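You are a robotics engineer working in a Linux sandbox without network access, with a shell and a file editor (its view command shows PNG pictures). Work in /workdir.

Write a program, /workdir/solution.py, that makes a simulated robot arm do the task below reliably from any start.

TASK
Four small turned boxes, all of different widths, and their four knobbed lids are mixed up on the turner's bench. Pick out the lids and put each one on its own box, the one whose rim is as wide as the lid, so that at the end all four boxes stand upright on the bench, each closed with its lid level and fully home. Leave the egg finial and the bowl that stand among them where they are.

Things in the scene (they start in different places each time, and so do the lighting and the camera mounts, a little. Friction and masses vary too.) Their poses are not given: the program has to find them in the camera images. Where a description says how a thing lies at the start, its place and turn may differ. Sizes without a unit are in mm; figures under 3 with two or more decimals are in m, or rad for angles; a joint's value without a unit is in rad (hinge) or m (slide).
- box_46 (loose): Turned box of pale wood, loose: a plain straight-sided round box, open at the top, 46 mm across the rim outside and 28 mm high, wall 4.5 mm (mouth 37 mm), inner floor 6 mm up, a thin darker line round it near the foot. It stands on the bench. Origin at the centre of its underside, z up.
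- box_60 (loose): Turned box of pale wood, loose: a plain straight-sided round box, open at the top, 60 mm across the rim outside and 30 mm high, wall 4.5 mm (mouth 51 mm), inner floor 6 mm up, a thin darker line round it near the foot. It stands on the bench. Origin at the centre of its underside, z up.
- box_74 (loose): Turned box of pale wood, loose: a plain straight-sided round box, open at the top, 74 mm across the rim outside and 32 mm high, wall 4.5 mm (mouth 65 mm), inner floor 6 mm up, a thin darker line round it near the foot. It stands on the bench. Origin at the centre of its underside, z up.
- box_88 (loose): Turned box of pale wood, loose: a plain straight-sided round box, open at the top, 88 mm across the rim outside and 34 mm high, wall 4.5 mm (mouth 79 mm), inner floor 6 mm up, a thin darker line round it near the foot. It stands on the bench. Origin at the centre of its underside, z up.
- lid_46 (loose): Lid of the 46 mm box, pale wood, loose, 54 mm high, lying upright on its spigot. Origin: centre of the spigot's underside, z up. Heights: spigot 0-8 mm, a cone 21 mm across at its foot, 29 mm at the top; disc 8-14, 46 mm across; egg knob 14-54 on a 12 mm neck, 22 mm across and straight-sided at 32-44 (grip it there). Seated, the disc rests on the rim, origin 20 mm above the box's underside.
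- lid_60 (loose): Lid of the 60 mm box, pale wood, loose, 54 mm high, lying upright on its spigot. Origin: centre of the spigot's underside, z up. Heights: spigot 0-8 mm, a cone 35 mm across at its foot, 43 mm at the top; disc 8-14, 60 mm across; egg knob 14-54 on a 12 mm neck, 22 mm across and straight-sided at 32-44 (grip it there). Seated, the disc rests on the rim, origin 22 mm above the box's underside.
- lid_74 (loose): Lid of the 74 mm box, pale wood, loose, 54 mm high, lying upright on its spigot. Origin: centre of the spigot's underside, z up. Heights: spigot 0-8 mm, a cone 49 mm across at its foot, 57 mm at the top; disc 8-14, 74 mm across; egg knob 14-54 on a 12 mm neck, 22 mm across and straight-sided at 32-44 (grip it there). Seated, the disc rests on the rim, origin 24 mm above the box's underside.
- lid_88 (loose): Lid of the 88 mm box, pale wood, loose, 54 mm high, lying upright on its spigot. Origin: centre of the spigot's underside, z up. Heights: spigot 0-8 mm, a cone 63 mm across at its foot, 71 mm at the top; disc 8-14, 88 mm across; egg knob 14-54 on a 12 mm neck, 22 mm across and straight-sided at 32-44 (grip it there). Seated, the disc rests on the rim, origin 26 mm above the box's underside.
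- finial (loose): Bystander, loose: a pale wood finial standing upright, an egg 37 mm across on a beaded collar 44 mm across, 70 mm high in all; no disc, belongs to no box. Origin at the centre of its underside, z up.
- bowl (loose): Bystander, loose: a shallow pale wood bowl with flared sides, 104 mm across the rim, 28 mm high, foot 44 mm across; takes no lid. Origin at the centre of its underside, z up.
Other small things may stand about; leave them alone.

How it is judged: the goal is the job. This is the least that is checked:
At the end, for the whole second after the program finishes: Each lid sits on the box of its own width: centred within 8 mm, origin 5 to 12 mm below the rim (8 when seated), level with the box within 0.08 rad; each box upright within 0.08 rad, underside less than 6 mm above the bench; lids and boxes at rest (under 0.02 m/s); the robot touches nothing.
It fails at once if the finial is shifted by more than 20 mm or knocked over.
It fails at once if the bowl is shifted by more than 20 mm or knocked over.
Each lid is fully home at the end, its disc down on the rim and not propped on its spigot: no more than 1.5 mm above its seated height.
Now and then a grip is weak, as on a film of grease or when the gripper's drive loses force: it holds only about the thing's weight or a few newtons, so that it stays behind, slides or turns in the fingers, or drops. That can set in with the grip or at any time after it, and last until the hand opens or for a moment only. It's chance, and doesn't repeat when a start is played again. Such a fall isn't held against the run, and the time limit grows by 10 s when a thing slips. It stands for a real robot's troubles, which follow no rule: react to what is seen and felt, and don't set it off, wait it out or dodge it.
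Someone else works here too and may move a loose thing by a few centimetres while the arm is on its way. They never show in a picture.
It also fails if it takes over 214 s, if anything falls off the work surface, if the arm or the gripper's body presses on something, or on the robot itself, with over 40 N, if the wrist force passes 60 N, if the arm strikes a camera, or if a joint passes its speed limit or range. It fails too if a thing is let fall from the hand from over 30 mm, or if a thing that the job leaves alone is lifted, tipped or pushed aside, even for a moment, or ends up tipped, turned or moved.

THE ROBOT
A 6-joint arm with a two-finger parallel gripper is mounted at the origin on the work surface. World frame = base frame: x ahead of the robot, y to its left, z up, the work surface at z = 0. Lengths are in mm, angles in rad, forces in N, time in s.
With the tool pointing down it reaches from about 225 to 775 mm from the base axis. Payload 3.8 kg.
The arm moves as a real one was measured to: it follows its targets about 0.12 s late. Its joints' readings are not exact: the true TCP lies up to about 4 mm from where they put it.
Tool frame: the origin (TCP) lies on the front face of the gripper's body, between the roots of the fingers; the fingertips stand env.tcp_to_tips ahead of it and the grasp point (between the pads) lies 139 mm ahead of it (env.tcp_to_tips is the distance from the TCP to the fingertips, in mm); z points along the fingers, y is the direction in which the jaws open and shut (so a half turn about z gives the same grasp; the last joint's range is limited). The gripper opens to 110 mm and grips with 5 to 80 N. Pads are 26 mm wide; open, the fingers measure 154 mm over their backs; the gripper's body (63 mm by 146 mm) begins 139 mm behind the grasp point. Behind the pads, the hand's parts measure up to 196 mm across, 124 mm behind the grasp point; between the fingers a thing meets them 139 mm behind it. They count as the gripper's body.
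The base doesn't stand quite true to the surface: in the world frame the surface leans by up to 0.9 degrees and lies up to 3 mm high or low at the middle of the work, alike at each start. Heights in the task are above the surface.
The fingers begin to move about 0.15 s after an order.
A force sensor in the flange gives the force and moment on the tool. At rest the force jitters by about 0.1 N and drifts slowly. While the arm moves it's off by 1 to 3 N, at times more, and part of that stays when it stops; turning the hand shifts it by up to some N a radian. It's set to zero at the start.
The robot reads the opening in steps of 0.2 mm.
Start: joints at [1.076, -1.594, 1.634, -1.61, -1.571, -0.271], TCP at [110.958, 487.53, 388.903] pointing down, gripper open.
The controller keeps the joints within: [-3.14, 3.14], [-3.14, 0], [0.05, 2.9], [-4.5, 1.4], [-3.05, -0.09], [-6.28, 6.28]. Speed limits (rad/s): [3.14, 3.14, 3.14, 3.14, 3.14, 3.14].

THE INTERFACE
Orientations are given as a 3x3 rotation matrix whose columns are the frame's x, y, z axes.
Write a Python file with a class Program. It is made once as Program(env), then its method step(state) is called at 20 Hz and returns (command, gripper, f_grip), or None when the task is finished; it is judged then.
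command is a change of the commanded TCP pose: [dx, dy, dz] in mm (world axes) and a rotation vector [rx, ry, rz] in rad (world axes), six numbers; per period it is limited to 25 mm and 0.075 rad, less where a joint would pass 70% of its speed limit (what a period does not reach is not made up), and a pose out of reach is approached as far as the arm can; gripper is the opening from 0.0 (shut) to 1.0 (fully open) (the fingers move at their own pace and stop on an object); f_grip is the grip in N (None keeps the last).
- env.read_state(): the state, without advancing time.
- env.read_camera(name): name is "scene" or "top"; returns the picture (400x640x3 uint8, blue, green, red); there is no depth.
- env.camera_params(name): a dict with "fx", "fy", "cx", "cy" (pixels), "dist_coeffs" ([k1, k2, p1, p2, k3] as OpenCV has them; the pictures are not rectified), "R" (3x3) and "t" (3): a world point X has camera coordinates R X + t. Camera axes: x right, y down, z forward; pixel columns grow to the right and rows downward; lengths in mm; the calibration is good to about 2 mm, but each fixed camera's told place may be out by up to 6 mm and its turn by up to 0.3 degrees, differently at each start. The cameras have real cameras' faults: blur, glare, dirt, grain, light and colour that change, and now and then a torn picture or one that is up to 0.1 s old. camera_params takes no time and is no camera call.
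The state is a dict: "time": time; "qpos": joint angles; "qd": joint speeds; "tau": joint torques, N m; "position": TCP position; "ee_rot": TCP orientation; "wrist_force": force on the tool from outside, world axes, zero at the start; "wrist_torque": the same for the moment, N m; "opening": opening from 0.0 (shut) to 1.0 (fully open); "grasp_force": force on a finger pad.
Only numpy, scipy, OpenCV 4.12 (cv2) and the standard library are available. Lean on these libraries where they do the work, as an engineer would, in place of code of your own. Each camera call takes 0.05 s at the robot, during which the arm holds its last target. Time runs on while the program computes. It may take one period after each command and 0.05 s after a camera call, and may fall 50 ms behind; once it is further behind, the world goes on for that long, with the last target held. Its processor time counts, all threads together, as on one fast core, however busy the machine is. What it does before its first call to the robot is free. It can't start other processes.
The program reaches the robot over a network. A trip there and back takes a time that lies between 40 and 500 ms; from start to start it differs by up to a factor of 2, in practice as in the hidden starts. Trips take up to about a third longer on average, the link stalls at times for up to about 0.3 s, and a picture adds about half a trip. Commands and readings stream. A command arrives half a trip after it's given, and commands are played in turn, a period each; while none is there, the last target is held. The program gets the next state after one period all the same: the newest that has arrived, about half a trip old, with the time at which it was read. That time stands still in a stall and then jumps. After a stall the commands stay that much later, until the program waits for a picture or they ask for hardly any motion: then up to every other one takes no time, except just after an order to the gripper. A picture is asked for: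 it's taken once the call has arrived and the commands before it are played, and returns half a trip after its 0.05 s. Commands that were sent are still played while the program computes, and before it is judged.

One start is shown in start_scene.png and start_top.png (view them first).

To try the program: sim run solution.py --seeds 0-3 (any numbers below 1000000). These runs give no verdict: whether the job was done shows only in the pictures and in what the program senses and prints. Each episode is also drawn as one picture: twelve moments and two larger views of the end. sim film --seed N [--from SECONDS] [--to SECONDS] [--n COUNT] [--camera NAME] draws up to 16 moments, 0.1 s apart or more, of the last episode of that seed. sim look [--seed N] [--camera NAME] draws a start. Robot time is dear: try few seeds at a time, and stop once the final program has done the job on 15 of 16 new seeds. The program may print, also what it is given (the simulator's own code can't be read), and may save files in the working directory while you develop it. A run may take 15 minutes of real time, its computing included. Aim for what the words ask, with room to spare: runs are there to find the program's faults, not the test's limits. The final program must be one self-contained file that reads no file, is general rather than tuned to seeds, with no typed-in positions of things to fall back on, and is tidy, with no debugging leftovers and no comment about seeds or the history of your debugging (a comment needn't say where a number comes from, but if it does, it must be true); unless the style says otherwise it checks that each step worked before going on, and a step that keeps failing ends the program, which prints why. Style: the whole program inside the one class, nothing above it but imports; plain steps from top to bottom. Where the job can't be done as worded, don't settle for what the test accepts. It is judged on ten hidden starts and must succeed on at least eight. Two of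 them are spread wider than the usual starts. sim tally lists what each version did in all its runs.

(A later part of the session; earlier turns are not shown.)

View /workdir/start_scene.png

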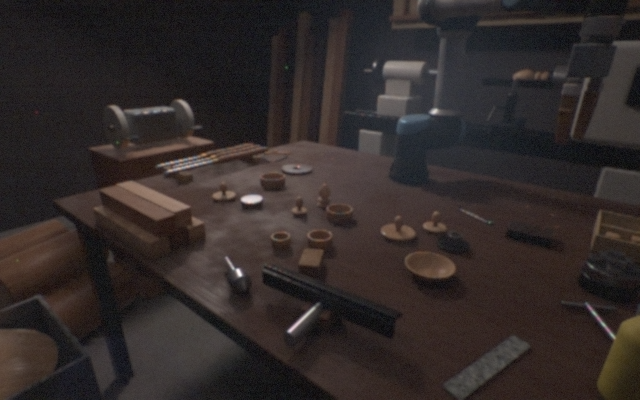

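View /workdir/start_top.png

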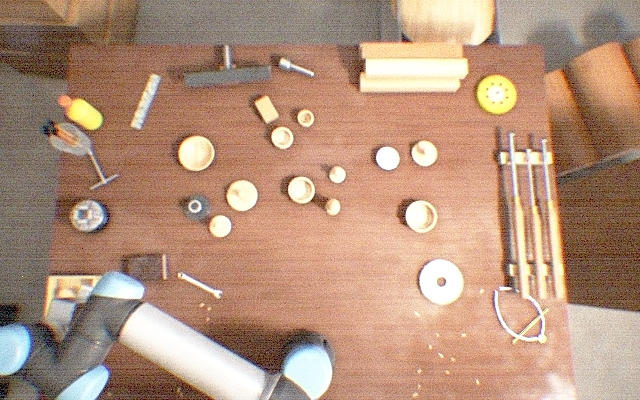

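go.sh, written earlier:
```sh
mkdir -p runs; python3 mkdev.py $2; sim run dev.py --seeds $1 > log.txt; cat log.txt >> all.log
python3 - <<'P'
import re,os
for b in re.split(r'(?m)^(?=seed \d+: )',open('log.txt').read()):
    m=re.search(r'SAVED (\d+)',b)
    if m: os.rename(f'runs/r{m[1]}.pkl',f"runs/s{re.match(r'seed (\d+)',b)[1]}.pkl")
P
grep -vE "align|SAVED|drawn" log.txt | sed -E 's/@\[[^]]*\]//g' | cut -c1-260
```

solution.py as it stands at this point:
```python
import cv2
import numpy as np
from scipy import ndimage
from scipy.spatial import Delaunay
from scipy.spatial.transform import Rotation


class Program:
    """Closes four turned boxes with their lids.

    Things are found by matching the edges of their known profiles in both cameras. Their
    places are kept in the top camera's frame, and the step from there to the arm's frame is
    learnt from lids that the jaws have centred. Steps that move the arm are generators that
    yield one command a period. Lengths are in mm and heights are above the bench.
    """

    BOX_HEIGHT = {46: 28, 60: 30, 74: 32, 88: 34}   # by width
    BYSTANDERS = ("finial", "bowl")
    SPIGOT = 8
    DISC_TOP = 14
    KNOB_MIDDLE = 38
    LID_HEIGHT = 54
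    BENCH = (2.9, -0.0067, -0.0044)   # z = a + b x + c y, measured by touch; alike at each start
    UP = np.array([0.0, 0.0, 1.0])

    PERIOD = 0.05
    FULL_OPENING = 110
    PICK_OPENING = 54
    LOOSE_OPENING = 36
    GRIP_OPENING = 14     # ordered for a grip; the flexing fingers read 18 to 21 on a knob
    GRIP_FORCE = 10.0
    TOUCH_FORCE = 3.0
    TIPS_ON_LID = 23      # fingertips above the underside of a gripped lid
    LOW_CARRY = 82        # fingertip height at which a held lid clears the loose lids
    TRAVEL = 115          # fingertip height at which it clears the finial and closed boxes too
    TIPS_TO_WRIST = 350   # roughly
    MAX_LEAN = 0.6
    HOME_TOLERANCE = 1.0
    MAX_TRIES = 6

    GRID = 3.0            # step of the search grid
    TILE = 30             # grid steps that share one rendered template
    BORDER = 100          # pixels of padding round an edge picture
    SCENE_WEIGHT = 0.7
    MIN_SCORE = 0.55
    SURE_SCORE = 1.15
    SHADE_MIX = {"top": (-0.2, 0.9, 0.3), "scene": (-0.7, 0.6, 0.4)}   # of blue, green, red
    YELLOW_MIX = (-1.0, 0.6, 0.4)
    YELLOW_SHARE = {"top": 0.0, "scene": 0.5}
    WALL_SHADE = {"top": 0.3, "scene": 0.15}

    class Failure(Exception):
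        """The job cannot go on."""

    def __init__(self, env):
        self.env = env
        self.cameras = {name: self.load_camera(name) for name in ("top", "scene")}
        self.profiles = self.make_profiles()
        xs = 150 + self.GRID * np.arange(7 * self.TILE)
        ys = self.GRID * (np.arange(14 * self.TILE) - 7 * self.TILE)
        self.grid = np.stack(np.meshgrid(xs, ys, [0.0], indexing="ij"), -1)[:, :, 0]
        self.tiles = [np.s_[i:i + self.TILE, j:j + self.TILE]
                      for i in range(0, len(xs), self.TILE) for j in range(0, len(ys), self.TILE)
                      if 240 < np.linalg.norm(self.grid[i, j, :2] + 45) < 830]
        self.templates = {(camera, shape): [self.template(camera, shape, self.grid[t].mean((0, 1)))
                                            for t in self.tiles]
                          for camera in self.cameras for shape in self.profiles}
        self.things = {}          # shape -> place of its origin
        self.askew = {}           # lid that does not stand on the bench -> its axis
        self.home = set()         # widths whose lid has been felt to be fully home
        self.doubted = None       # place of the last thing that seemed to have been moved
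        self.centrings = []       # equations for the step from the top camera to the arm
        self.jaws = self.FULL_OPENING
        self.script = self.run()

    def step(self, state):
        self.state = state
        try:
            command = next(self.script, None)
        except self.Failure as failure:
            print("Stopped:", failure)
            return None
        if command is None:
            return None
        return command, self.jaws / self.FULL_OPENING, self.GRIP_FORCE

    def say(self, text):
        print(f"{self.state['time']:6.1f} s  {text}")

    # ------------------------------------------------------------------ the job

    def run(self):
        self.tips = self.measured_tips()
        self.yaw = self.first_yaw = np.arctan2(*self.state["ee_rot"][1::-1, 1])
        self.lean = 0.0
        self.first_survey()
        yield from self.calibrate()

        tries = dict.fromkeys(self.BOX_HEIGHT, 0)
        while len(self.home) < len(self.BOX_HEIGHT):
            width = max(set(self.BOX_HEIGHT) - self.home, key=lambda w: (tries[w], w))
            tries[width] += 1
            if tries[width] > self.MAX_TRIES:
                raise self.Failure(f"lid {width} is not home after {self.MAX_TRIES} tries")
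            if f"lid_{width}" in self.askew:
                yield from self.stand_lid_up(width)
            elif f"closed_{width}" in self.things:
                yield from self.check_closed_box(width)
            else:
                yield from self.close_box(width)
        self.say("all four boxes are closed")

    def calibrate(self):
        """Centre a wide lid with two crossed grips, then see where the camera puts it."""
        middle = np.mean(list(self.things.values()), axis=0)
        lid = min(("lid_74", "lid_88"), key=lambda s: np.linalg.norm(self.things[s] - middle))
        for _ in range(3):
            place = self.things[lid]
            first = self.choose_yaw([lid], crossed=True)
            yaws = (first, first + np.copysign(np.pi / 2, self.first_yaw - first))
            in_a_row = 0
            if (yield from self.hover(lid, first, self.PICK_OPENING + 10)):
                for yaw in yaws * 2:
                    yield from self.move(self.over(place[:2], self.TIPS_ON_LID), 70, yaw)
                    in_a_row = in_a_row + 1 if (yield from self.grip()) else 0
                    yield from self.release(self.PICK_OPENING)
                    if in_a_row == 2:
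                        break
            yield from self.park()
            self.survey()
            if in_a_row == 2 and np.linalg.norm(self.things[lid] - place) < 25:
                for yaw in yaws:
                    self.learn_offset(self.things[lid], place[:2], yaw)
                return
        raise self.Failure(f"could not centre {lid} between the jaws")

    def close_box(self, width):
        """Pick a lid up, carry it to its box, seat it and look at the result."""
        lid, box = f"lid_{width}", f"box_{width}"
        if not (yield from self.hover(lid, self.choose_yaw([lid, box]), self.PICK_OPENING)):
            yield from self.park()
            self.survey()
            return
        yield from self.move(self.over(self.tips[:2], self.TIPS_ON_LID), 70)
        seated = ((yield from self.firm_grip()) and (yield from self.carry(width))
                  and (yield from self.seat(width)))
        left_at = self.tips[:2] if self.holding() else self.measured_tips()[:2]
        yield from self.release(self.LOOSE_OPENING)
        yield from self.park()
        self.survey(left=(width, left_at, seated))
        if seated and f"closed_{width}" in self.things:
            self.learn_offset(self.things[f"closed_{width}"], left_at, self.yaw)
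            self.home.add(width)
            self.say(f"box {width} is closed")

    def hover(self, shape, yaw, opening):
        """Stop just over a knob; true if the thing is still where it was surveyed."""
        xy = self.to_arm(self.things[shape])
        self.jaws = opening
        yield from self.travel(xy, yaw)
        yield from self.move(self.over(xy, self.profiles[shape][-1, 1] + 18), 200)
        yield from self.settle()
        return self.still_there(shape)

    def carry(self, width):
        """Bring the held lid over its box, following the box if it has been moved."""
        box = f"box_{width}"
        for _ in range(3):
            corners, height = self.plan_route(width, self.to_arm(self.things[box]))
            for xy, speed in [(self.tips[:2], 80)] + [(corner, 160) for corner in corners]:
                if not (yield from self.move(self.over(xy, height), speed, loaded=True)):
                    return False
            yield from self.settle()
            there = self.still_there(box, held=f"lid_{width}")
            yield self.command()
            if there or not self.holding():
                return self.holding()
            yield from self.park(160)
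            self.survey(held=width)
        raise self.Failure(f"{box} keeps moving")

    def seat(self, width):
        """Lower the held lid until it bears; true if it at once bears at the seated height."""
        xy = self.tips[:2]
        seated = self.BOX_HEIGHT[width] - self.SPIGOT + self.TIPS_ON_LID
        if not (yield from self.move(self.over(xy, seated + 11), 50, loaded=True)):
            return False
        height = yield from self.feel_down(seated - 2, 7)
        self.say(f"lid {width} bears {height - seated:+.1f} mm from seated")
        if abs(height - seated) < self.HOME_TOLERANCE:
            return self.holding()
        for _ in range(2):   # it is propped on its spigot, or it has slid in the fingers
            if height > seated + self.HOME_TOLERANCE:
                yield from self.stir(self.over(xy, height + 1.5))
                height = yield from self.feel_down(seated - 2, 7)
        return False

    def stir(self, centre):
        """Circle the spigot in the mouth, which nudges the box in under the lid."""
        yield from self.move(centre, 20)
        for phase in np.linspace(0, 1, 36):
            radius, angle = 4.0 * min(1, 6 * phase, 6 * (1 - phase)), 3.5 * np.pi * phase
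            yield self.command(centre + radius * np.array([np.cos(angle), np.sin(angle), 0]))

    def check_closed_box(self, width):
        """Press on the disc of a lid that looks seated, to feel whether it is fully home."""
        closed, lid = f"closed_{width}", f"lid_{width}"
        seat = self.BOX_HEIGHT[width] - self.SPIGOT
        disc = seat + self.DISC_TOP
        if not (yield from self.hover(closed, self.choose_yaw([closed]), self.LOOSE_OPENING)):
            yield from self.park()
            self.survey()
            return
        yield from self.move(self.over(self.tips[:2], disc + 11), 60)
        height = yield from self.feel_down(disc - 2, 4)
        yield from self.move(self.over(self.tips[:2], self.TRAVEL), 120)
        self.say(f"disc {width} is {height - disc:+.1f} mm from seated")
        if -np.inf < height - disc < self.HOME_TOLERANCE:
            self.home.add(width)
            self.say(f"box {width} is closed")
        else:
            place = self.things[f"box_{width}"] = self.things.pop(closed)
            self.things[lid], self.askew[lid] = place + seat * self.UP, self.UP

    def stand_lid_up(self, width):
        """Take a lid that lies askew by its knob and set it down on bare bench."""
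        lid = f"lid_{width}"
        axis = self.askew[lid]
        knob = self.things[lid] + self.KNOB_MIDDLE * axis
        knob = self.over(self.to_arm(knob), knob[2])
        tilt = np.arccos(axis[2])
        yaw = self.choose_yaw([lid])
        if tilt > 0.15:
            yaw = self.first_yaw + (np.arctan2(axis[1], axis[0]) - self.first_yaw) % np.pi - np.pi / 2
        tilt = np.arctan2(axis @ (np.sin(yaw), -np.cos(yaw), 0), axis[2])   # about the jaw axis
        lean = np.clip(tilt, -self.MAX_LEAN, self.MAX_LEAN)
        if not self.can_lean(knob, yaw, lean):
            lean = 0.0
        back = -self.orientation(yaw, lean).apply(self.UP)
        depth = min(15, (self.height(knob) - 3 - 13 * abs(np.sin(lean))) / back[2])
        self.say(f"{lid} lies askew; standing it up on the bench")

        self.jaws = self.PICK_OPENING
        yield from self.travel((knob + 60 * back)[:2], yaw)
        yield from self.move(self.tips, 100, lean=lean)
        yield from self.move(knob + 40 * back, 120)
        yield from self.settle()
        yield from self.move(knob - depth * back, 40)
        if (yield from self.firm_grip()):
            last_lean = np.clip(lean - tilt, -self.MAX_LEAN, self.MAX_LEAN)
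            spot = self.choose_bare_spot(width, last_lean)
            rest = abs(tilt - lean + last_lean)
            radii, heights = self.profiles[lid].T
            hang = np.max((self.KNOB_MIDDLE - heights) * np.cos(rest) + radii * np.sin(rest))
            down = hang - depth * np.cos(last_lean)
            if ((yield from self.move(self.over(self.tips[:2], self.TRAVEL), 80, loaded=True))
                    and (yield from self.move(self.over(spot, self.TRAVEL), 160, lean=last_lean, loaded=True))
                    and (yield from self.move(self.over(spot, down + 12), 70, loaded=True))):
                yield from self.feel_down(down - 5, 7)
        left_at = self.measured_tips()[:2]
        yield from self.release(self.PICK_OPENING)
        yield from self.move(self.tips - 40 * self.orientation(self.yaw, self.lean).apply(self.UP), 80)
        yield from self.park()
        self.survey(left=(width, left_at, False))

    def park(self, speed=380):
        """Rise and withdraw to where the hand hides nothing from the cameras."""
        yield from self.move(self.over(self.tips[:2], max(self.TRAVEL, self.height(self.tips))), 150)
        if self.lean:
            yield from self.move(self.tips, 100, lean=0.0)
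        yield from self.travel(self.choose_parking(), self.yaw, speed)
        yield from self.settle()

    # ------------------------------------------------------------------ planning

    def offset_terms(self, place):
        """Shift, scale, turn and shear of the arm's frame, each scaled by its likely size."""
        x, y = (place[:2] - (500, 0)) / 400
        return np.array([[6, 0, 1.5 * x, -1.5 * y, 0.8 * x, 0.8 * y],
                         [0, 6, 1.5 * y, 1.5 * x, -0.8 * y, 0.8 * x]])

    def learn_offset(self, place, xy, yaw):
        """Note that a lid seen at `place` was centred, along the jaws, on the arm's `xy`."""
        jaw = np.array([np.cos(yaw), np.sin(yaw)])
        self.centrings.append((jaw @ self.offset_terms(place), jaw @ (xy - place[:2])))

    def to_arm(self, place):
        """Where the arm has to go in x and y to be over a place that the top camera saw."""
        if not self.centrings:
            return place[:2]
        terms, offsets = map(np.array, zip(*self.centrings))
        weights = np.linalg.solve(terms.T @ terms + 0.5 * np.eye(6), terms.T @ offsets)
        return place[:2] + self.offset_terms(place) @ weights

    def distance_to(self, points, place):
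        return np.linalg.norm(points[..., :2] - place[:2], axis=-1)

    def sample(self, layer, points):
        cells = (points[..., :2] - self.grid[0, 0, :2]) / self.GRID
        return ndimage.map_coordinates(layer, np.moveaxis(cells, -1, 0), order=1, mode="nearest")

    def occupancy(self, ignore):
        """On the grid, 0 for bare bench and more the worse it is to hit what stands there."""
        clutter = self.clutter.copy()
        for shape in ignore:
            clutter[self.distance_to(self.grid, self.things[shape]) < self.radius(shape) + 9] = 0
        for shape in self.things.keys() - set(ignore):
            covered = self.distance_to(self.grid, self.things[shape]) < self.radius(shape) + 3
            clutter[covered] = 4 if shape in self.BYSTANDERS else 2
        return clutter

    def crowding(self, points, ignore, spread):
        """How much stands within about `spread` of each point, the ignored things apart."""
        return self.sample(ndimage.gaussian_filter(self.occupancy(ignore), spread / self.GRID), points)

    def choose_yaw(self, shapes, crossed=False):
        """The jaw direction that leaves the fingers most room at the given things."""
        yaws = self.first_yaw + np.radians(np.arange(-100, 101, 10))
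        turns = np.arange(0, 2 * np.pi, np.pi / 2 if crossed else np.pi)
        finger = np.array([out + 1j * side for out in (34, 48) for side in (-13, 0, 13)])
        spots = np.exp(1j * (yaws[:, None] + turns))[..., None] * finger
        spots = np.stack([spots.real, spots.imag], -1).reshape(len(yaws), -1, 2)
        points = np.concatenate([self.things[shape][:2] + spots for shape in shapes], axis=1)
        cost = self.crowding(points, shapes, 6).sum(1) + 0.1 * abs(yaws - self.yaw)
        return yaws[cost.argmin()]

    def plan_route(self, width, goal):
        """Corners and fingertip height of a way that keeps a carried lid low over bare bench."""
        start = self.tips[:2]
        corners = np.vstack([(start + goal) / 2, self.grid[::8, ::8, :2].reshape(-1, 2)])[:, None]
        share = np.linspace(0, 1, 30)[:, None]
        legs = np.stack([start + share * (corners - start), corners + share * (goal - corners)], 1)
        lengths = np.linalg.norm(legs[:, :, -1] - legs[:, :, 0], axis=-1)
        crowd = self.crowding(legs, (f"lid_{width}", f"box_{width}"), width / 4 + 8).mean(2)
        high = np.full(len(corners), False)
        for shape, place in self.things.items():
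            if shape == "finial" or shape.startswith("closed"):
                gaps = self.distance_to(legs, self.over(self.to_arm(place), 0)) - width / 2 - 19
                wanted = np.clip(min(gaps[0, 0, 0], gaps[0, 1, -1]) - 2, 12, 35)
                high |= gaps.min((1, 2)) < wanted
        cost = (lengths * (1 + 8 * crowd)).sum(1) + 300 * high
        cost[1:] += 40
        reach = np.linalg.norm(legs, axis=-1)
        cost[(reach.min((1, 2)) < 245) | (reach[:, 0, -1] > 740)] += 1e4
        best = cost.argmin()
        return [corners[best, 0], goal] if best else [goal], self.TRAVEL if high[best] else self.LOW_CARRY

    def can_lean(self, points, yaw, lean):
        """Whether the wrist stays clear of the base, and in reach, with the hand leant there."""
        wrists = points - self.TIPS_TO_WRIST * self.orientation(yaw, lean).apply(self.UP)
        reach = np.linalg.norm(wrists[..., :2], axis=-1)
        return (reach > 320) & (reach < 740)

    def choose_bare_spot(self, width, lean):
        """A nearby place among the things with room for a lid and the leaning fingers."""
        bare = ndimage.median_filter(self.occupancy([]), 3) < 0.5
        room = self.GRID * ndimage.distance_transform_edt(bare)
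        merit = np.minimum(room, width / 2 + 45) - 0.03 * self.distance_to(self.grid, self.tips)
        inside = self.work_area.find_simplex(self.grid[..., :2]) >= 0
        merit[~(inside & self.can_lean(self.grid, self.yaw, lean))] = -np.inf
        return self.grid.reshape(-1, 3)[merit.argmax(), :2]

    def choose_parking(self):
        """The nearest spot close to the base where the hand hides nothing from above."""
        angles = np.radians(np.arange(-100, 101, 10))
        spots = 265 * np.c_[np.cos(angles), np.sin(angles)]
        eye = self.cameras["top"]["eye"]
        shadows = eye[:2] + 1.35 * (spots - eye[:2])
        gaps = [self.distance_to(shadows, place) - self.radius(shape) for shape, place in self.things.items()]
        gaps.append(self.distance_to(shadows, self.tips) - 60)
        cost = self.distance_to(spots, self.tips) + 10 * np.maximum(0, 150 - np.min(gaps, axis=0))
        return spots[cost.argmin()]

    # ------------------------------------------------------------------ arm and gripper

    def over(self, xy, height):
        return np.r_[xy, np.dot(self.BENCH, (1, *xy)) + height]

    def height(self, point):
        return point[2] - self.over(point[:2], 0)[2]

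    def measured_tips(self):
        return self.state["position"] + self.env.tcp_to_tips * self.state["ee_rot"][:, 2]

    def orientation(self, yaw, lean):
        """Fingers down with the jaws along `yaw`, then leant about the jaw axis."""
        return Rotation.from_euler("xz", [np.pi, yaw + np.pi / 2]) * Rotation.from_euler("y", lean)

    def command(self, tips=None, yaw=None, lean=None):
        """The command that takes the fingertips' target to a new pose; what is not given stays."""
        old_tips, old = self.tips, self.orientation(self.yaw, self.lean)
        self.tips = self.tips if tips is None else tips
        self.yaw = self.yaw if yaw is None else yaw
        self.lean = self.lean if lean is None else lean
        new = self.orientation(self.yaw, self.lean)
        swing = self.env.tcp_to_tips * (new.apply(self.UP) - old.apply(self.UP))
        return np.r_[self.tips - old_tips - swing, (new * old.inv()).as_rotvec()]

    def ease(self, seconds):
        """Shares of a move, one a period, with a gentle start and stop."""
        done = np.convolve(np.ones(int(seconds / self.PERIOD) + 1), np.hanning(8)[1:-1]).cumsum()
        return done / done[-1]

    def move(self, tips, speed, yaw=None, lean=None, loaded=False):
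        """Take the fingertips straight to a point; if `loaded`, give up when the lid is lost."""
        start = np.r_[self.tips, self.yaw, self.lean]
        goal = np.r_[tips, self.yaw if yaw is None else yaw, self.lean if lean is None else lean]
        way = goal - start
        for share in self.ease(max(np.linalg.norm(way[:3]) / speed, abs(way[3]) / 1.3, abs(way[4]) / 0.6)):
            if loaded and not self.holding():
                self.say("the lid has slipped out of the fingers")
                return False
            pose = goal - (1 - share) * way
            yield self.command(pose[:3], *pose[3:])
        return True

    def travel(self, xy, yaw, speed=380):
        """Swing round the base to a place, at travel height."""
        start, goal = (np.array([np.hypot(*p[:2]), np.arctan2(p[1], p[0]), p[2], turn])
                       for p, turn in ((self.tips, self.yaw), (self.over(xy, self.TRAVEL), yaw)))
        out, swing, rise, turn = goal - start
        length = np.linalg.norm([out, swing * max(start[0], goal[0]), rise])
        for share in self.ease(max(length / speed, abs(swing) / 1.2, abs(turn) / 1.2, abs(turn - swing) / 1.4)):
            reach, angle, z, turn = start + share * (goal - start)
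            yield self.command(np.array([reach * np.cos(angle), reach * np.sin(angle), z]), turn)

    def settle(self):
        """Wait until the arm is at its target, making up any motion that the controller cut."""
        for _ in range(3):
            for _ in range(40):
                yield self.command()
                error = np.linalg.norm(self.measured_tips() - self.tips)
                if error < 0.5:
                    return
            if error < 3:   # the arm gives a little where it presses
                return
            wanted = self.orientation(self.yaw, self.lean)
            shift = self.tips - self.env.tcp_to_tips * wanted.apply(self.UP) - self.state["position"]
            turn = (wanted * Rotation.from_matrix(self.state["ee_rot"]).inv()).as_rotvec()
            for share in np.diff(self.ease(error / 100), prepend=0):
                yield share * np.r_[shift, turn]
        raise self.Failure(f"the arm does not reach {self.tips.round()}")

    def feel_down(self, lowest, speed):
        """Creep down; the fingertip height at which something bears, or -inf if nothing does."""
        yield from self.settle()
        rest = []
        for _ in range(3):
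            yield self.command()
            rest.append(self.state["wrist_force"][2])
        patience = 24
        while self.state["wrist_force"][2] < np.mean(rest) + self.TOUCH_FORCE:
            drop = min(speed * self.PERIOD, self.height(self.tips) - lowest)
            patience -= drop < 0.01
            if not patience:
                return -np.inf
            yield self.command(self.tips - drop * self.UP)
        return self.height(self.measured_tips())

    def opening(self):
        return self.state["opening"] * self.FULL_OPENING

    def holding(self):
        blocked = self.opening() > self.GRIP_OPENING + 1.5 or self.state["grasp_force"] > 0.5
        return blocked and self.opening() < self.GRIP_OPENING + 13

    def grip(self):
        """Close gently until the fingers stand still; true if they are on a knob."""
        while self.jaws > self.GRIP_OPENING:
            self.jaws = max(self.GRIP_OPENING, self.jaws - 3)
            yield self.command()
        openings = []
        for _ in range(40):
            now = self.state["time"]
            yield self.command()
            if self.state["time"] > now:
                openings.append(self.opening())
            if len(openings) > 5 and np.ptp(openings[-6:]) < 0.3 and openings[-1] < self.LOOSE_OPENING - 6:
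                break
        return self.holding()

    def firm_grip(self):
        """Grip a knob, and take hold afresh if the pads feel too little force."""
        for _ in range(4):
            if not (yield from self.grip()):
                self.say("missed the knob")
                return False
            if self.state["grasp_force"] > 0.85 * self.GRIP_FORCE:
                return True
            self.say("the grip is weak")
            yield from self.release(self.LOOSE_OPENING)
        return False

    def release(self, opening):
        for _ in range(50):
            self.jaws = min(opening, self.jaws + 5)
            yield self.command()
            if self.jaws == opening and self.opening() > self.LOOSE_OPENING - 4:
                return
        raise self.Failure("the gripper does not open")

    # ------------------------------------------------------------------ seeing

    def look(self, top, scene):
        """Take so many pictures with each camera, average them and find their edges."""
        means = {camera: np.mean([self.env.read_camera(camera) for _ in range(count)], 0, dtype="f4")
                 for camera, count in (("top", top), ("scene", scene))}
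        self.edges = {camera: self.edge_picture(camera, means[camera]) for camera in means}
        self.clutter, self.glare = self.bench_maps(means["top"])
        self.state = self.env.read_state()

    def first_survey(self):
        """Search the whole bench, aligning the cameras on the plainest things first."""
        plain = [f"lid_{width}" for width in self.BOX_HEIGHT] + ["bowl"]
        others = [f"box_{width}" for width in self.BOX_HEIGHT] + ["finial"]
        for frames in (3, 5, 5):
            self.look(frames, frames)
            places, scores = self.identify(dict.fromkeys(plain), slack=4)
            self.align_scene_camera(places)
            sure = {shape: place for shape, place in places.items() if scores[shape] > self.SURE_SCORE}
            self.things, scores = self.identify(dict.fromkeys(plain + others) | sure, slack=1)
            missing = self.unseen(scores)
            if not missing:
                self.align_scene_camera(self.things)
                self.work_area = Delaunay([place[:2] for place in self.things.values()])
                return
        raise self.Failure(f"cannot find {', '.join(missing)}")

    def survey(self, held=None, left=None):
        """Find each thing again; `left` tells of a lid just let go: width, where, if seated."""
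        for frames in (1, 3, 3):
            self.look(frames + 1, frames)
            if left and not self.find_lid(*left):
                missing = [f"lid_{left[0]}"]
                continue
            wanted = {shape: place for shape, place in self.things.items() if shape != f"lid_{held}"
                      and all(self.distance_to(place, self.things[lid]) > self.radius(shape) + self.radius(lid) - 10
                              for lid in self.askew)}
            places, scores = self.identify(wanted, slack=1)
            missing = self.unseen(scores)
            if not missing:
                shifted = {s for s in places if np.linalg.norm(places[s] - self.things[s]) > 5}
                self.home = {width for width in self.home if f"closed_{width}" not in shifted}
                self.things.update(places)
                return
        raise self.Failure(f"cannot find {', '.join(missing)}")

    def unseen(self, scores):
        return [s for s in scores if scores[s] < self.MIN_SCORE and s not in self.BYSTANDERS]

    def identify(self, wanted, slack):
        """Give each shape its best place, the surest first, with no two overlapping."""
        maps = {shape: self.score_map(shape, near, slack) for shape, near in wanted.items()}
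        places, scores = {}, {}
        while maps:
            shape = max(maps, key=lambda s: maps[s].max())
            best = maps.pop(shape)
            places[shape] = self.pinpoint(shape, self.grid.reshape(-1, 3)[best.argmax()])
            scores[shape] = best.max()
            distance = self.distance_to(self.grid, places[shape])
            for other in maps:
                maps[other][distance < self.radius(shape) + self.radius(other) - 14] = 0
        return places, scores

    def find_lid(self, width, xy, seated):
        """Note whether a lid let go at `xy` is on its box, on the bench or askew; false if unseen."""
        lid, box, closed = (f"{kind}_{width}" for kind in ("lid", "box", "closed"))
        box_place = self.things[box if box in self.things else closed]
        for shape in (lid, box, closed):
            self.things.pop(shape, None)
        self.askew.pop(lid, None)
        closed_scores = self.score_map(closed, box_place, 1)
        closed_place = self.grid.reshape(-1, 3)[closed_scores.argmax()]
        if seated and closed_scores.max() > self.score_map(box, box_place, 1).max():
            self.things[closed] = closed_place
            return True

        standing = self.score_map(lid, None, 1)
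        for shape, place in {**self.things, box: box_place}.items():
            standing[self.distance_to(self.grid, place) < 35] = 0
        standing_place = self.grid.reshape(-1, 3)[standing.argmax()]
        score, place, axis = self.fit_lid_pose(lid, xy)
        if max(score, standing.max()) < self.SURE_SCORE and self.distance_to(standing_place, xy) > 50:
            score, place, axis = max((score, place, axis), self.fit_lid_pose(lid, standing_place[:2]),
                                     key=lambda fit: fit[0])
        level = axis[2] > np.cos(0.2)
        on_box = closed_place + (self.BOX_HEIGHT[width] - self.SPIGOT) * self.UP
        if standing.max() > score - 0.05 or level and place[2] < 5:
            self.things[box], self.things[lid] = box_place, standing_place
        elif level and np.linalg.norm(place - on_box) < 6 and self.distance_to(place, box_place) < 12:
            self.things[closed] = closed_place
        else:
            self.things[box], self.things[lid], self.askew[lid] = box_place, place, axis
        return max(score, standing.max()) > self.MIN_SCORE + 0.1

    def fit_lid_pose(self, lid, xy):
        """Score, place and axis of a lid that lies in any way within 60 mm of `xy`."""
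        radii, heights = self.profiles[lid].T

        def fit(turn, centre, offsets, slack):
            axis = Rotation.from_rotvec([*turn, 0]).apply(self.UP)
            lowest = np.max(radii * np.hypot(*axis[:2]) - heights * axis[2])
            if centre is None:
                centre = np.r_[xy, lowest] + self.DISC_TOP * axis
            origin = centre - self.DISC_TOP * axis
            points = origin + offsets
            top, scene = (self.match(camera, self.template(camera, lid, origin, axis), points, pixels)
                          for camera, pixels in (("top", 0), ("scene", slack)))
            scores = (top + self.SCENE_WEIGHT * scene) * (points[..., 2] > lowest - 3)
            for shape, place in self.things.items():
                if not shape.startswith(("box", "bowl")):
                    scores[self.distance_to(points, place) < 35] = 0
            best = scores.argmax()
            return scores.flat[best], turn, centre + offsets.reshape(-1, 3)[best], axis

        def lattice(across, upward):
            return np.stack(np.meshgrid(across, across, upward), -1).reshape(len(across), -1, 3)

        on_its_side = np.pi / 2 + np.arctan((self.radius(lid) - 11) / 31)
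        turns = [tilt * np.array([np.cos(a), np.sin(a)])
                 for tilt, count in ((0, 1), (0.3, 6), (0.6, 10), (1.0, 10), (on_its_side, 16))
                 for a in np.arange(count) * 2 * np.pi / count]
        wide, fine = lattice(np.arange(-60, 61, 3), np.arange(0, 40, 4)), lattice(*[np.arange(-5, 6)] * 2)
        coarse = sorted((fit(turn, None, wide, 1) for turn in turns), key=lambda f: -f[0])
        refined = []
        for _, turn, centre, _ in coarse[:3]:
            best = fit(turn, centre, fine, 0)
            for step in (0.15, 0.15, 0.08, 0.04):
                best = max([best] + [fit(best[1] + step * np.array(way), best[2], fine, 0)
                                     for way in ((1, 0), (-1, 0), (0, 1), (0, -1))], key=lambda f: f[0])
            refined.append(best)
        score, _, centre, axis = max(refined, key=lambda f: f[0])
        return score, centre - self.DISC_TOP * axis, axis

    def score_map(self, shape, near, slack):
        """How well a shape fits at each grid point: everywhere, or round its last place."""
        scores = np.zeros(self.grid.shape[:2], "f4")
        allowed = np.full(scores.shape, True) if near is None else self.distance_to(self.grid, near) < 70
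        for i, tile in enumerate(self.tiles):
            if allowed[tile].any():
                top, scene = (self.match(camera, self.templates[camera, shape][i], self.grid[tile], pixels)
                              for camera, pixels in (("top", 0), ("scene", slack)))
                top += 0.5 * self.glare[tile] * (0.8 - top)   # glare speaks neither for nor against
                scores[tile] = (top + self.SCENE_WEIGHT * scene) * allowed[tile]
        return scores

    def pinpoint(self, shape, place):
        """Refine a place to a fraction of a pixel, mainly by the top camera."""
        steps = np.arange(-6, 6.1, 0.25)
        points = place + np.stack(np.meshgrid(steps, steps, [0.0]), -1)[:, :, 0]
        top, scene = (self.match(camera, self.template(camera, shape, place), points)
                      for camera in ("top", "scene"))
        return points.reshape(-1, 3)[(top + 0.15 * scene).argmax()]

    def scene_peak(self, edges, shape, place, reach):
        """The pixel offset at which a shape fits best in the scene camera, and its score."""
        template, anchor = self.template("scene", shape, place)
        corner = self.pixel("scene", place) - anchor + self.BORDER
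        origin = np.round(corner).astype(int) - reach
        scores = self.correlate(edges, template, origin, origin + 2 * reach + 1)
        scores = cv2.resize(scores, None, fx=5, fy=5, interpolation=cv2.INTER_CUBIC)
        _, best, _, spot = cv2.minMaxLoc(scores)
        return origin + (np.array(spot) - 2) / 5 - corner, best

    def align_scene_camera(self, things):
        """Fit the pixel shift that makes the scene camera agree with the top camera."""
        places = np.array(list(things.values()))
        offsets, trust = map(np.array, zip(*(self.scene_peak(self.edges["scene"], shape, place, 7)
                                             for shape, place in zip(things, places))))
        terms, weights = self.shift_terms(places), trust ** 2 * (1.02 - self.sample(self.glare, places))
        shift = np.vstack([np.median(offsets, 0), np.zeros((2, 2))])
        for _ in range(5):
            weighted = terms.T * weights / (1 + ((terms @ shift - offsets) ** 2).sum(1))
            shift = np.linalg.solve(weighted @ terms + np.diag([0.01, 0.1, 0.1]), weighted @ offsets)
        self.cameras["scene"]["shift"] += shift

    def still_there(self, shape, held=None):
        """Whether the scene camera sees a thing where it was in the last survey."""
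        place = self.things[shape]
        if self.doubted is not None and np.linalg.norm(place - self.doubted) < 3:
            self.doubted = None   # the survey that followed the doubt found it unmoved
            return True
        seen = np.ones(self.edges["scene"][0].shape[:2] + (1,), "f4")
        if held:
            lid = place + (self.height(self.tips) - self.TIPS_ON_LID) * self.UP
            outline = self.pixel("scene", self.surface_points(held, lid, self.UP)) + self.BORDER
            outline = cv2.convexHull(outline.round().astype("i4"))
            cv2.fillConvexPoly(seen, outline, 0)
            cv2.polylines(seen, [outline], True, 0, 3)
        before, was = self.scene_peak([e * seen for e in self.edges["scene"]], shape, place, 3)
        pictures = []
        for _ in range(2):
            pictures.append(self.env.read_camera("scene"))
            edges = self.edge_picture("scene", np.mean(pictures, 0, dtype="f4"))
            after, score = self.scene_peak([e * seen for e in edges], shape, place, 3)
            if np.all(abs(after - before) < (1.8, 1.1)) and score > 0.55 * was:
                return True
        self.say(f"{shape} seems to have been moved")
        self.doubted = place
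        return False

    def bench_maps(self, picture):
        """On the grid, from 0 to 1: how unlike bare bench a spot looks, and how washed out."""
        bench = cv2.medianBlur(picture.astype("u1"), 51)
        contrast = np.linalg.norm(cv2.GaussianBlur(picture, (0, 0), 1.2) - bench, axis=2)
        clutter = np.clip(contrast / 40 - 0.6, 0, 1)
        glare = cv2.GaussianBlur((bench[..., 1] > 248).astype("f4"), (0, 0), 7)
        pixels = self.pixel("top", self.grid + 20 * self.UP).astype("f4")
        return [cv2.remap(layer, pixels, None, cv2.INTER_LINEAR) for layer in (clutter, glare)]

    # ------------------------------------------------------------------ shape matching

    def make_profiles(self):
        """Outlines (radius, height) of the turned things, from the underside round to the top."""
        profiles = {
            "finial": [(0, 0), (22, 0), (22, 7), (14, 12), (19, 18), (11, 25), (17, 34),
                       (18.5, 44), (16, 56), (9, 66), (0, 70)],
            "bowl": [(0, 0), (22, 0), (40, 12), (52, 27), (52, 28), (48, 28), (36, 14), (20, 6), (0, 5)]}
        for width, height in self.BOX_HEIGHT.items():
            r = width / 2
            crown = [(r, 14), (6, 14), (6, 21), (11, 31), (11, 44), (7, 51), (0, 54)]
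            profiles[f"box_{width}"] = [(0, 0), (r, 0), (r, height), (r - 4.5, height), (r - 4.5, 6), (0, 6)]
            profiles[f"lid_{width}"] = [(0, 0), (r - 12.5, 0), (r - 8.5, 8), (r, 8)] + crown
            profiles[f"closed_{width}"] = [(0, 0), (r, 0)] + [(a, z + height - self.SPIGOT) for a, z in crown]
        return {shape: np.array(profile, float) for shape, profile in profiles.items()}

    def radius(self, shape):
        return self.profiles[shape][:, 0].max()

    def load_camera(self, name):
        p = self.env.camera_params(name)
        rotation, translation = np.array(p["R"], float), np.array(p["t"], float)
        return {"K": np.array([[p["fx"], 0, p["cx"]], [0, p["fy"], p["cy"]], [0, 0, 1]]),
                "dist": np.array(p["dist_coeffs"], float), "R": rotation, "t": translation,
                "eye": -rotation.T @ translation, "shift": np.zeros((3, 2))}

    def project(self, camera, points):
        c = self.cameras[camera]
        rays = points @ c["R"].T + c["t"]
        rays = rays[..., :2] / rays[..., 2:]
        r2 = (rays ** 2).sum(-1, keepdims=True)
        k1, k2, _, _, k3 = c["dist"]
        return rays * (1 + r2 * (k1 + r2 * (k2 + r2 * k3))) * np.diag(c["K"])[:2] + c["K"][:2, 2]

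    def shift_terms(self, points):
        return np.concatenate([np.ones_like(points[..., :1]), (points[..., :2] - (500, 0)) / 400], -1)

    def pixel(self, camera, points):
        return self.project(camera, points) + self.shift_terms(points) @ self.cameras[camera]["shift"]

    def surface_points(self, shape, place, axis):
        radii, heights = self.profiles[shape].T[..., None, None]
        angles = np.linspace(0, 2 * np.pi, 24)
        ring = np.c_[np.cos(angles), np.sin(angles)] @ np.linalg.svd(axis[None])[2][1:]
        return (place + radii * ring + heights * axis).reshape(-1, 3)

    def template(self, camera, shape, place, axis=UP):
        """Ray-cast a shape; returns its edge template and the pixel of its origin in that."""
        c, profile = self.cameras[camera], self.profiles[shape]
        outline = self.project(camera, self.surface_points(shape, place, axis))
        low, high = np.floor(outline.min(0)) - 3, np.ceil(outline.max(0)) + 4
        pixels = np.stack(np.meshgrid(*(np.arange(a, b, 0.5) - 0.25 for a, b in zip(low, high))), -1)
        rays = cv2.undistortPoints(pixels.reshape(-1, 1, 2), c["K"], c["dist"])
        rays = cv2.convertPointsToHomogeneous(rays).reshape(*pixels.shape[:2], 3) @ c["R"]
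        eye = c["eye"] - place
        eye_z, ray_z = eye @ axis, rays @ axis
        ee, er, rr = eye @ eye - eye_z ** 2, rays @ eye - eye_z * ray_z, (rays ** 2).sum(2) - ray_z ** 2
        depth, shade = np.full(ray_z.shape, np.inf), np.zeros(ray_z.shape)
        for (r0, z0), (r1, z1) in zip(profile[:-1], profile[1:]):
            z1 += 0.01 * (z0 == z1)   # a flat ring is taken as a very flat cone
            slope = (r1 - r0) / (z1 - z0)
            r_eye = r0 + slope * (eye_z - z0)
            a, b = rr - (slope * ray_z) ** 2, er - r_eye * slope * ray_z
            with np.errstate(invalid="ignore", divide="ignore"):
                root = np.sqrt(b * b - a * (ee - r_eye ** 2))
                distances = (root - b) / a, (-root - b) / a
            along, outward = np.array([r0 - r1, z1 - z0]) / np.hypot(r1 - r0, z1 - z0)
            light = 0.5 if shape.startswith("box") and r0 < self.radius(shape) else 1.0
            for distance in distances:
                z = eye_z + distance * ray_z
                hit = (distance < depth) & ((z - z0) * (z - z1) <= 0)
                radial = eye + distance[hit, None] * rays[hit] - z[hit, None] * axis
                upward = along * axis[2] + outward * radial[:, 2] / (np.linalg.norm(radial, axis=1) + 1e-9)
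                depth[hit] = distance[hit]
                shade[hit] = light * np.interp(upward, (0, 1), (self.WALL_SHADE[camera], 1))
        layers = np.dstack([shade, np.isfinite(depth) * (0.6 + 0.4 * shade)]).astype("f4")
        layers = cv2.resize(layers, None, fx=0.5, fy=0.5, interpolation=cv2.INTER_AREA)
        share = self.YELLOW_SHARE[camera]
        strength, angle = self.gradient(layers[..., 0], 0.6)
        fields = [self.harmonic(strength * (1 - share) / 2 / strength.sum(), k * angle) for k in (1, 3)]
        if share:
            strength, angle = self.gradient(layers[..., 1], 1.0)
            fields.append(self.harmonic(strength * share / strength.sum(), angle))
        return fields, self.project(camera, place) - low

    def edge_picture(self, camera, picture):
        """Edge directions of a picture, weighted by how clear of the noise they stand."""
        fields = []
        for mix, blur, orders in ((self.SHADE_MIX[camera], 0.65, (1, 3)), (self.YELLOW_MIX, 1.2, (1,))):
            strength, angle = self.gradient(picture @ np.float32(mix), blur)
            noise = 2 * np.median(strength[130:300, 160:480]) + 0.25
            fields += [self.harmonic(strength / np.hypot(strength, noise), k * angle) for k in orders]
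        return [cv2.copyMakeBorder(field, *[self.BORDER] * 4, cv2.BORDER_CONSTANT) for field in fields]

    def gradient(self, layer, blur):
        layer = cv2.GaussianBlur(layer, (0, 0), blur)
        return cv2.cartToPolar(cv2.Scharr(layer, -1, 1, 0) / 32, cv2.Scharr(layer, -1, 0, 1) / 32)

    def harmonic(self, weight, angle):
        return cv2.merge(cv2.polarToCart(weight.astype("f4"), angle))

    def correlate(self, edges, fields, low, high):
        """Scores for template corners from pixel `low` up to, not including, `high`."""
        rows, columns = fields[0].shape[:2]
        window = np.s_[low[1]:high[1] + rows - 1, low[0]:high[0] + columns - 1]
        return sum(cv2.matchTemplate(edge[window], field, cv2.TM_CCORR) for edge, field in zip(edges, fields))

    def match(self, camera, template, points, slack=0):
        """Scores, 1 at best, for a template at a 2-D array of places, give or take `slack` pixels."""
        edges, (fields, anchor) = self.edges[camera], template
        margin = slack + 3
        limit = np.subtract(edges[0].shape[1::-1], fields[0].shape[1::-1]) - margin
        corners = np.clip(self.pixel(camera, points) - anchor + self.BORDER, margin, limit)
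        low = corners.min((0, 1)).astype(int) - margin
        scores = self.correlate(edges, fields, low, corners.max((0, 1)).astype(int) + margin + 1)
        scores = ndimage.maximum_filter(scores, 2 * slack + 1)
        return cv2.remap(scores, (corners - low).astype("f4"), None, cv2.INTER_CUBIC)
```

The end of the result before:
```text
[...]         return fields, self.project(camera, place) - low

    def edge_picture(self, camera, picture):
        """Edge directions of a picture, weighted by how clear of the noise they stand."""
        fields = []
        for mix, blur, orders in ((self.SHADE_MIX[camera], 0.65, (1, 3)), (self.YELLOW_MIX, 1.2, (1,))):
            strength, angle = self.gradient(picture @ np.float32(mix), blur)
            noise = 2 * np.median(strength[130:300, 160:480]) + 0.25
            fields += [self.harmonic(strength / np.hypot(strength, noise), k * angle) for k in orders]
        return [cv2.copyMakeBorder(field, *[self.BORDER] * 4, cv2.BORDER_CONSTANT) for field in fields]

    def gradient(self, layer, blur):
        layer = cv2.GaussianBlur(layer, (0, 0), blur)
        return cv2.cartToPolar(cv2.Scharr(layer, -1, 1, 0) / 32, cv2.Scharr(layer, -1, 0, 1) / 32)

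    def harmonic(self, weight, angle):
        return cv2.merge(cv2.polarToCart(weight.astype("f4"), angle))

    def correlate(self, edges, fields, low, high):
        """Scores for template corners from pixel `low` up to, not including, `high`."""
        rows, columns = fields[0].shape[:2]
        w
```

```bash
cd /workdir; python3 - <<'E'
s=open('solution.py').read()
s=s.replace("    LID_HEIGHT = 54\n","")
old=s[s.index("    def stand_lid_up("):s.index("    def park(")]
s=s.replace(old,'''    def stand_lid_up(self, width):
        """Take a lid that lies askew by its knob and set it down on bare bench."""
        lid = f"lid_{width}"
        self.say(f"{lid} lies askew; standing it up on the bench")
        knob = self.things[lid] + self.KNOB_MIDDLE * self.askew[lid]
        knob = self.over(self.to_arm(knob), knob[2])
        yaw, lean, tilt = self.plan_leaning_grip(lid, knob)
        back = -self.orientation(yaw, lean).apply(self.UP)
        depth = min(15, (self.height(knob) - 3 - 13 * abs(np.sin(lean))) / back[2])

        self.jaws = self.PICK_OPENING
        yield from self.travel((knob + 60 * back)[:2], yaw)
        yield from self.move(self.tips, 100, lean=lean)
        yield from self.move(knob + 40 * back, 120)
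        yield from self.settle()
        yield from self.move(knob - depth * back, 40)
        if (yield from self.firm_grip()):
            yield from self.set_down(width, tilt - lean, depth)
        left_at = self.measured_tips()[:2]
        yield from self.release(self.PICK_OPENING)
        yield from self.move(self.tips - 40 * self.orientation(self.yaw, self.lean).apply(self.UP), 80)
        yield from self.park()
        self.survey(left=(width, left_at, False))

    def set_down(self, width, tilt_in_hand, depth):
        """Put a lid whose knob is `depth` into the fingers on the bench, as level as can be."""
        lean = np.clip(-tilt_in_hand, -self.MAX_LEAN, self.MAX_LEAN)
        spot = self.choose_bare_spot(width, lean)
        tilt = abs(tilt_in_hand + lean)
        radii, heights = self.profiles[f"lid_{width}"].T
        hang = np.max((self.KNOB_MIDDLE - heights) * np.cos(tilt) + radii * np.sin(tilt))
        down = hang - depth * np.cos(lean)
        for xy, height, speed, leaning in ((self.tips[:2], self.TRAVEL, 80, self.lean),
                                           (spot, self.TRAVEL, 160, lean), (spot, down + 12, 70, lean)):
            if not (yield from self.move(self.over(xy, height), speed, lean=leaning, loaded=True)):
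                return
        yield from self.feel_down(down - 5, 7)

''')
s=s.replace("    def choose_bare_spot(",'''    def plan_leaning_grip(self, lid, knob):
        """Yaw and lean of the hand for a lid that lies askew, and its tilt about the jaw axis."""
        x, y, z = self.askew[lid]
        if z > np.cos(0.15):
            yaw = self.choose_yaw([lid])
        else:
            yaw = self.first_yaw + (np.arctan2(y, x) - self.first_yaw) % np.pi - np.pi / 2
        tilt = np.arctan2(x * np.sin(yaw) - y * np.cos(yaw), z)
        lean = np.clip(tilt, -self.MAX_LEAN, self.MAX_LEAN)
        return yaw, lean if self.can_lean(knob, yaw, lean) else 0.0, tilt

    def choose_bare_spot(''')
s=s.replace("if standing.max() > score - 0.05 or level and place[2] < 5:","if standing.max() > score - 0.05 or (level and np.linalg.norm(place - standing_place) < 6):")
s=s.replace("""        for share in self.ease(max(length / speed, abs(swing) / 1.2, abs(turn) / 1.2, abs(turn - swing) / 1.4)):
""","""        seconds = max(length / speed, abs(swing) / 1.2, abs(turn) / 1.2, abs(turn - swing) / 1.4)
        for share in self.ease(seconds):
""").replace("""        for share in self.ease(max(np.linalg.norm(way[:3]) / speed, abs(way[3]) / 1.3, abs(way[4]) / 0.6)):
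""","""        seconds = max(np.linalg.norm(way[:3]) / speed, abs(way[3]) / 1.3, abs(way[4]) / 0.6)
        for share in self.ease(seconds):
""")
old=s[s.index("            wanted = {shape: place for shape, place in self.things.items() if shape != "):s.index("            places, scores = self.identify(wanted, slack=1)")]
s=s.replace(old,'''            wanted = {shape: place for shape, place in self.things.items()
                      if shape != f"lid_{held}" and not self.overlaps_askew_lid(shape)}
''').replace("    def unseen(self",'''    def overlaps_askew_lid(self, shape):
        return any(self.distance_to(self.things[shape], self.things[lid])
                   < self.radius(shape) + self.radius(lid) - 10 for lid in self.askew)

    def unseen(self''')
s=s.replace("""        gaps = [self.distance_to(shadows, place) - self.radius(shape) for shape, place in self.things.items()]
""","""        gaps = [self.distance_to(shadows, self.things[s]) - self.radius(s) for s in self.things]
""")
s=s.replace("gaps = self.distance_to(legs, self.over(self.to_arm(place), 0)) - width / 2 - 19","gaps = self.distance_to(legs, self.to_arm(place)) - width / 2 - 19")
s=s.replace("self.distance_to(legs, self.to_arm(place)) - width / 2 - 19","self.distance_to(legs, self.to_arm(place)) - width / 2 - self.TALL_RADIUS").replace("    TIPS_TO_WRIST","    TALL_RADIUS = 19      # the widest part that reaches above a low carry: the finial's egg\n    TIPS_TO_WRIST",1)
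open('solution.py','w').write(s)
E
cat > m2.py <<'E'
    def calibrate(s):
        yield from super().calibrate()
        s.err={46:6,60:7,74:11,88:6.5}
        yield from s.close_box(46)
    def seat(s,w):
        e=s.err.pop(w,0); a=w*1.0; print('ERR',w,e)
        yield from s.move(s.tips+e*np.array([np.cos(a),np.sin(a),0]),30)
        return (yield from super().seat(w))
    def learn_offset(s,*a):
        if len(s.centrings)<2: super().learn_offset(*a)
    def feel_down(s,l,v):
        h=yield from super().feel_down(l,v); print('   felt',round(h-l-2,1)); return h
E
bash go.sh 2,26 m2.py
```

```text
seed 2: ran (147.77 s, 15.38 s of it while the program computed)
  peaks (forces smoothed over 0.04 s; joint_speed as a share of its limit): {'wrist_N': 17.49, 'joint_speed': 0.5}; upsets: ['lid_46 was moved 19 mm at 26.7 s']
  printed:
      27.8 s  lid_46 seems to have been moved
    ERR 88 6.5
       felt -0.3
      47.2 s  lid 88 bears -0.3 mm from seated
      51.3 s  box 88 is closed
    ERR 74 11
       felt -inf
      66.3 s  lid 74 bears -inf mm from seated
      70.9 s  lid_74 lies askew; standing it up on the bench
       felt -0.2
    ERR 74 0
       felt -0.3
     105.1 s  lid 74 bears -0.3 mm from seated
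     109.7 s  box 74 is closed
    ERR 60 7
       felt -0.3
     125.2 s  lid 60 bears -0.3 mm from seated
     129.6 s  box 60 is closed
    ERR 46 6
       felt -0.2
     142.0 s  lid 46 bears -0.2 mm from seated
     146.0 s  box 46 is closed
     146.0 s  all four boxes are closed
seed 26: ran (197.63 s, 19.68 s of it while the program computed)
  peaks (forces smoothed over 0.04 s; joint_speed as a share of its limit): {'wrist_N': 17.98, 'joint_speed': 0.48}
  printed:
    ERR 46 6
       felt 7.2
      41.2 s  lid 46 bears +7.2 mm from seated
       felt -0.5
    ERR 88 6.5
       felt 6.0
      64.3 s  lid 88 bears +6.0 mm from seated
       felt -0.2
       felt -0.4
      82.7 s  disc 88 is -0.4 mm from seated
      82.7 s  box 88 is closed
    ERR 74 11
       felt 7.4
      94.4 s  lid 74 bears +7.4 mm from seated
       felt 7.0
       felt 6.6
     105.4 s  lid_74 lies askew; standing it up on the bench
       felt 2.6
    ERR 74 0
       felt -0.3
     137.3 s  lid 74 bears -0.3 mm from seated
     141.4 s  box 74 is closed
    ERR 60 7
       felt -0.2
     154.2 s  lid 60 bears -0.2 mm from seated
     158.4 s  box 60 is closed
     158.4 s  lid_46 lies askew; standing it up on the bench
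       felt 3.4
     183.8 s  the grip is weak
    ERR 46 0
       felt -0.3
     191.9 s  lid 46 bears -0.3 mm from seated
     195.9 s  box 46 is closed
     195.9 s  all four boxes are closed
2 run
```

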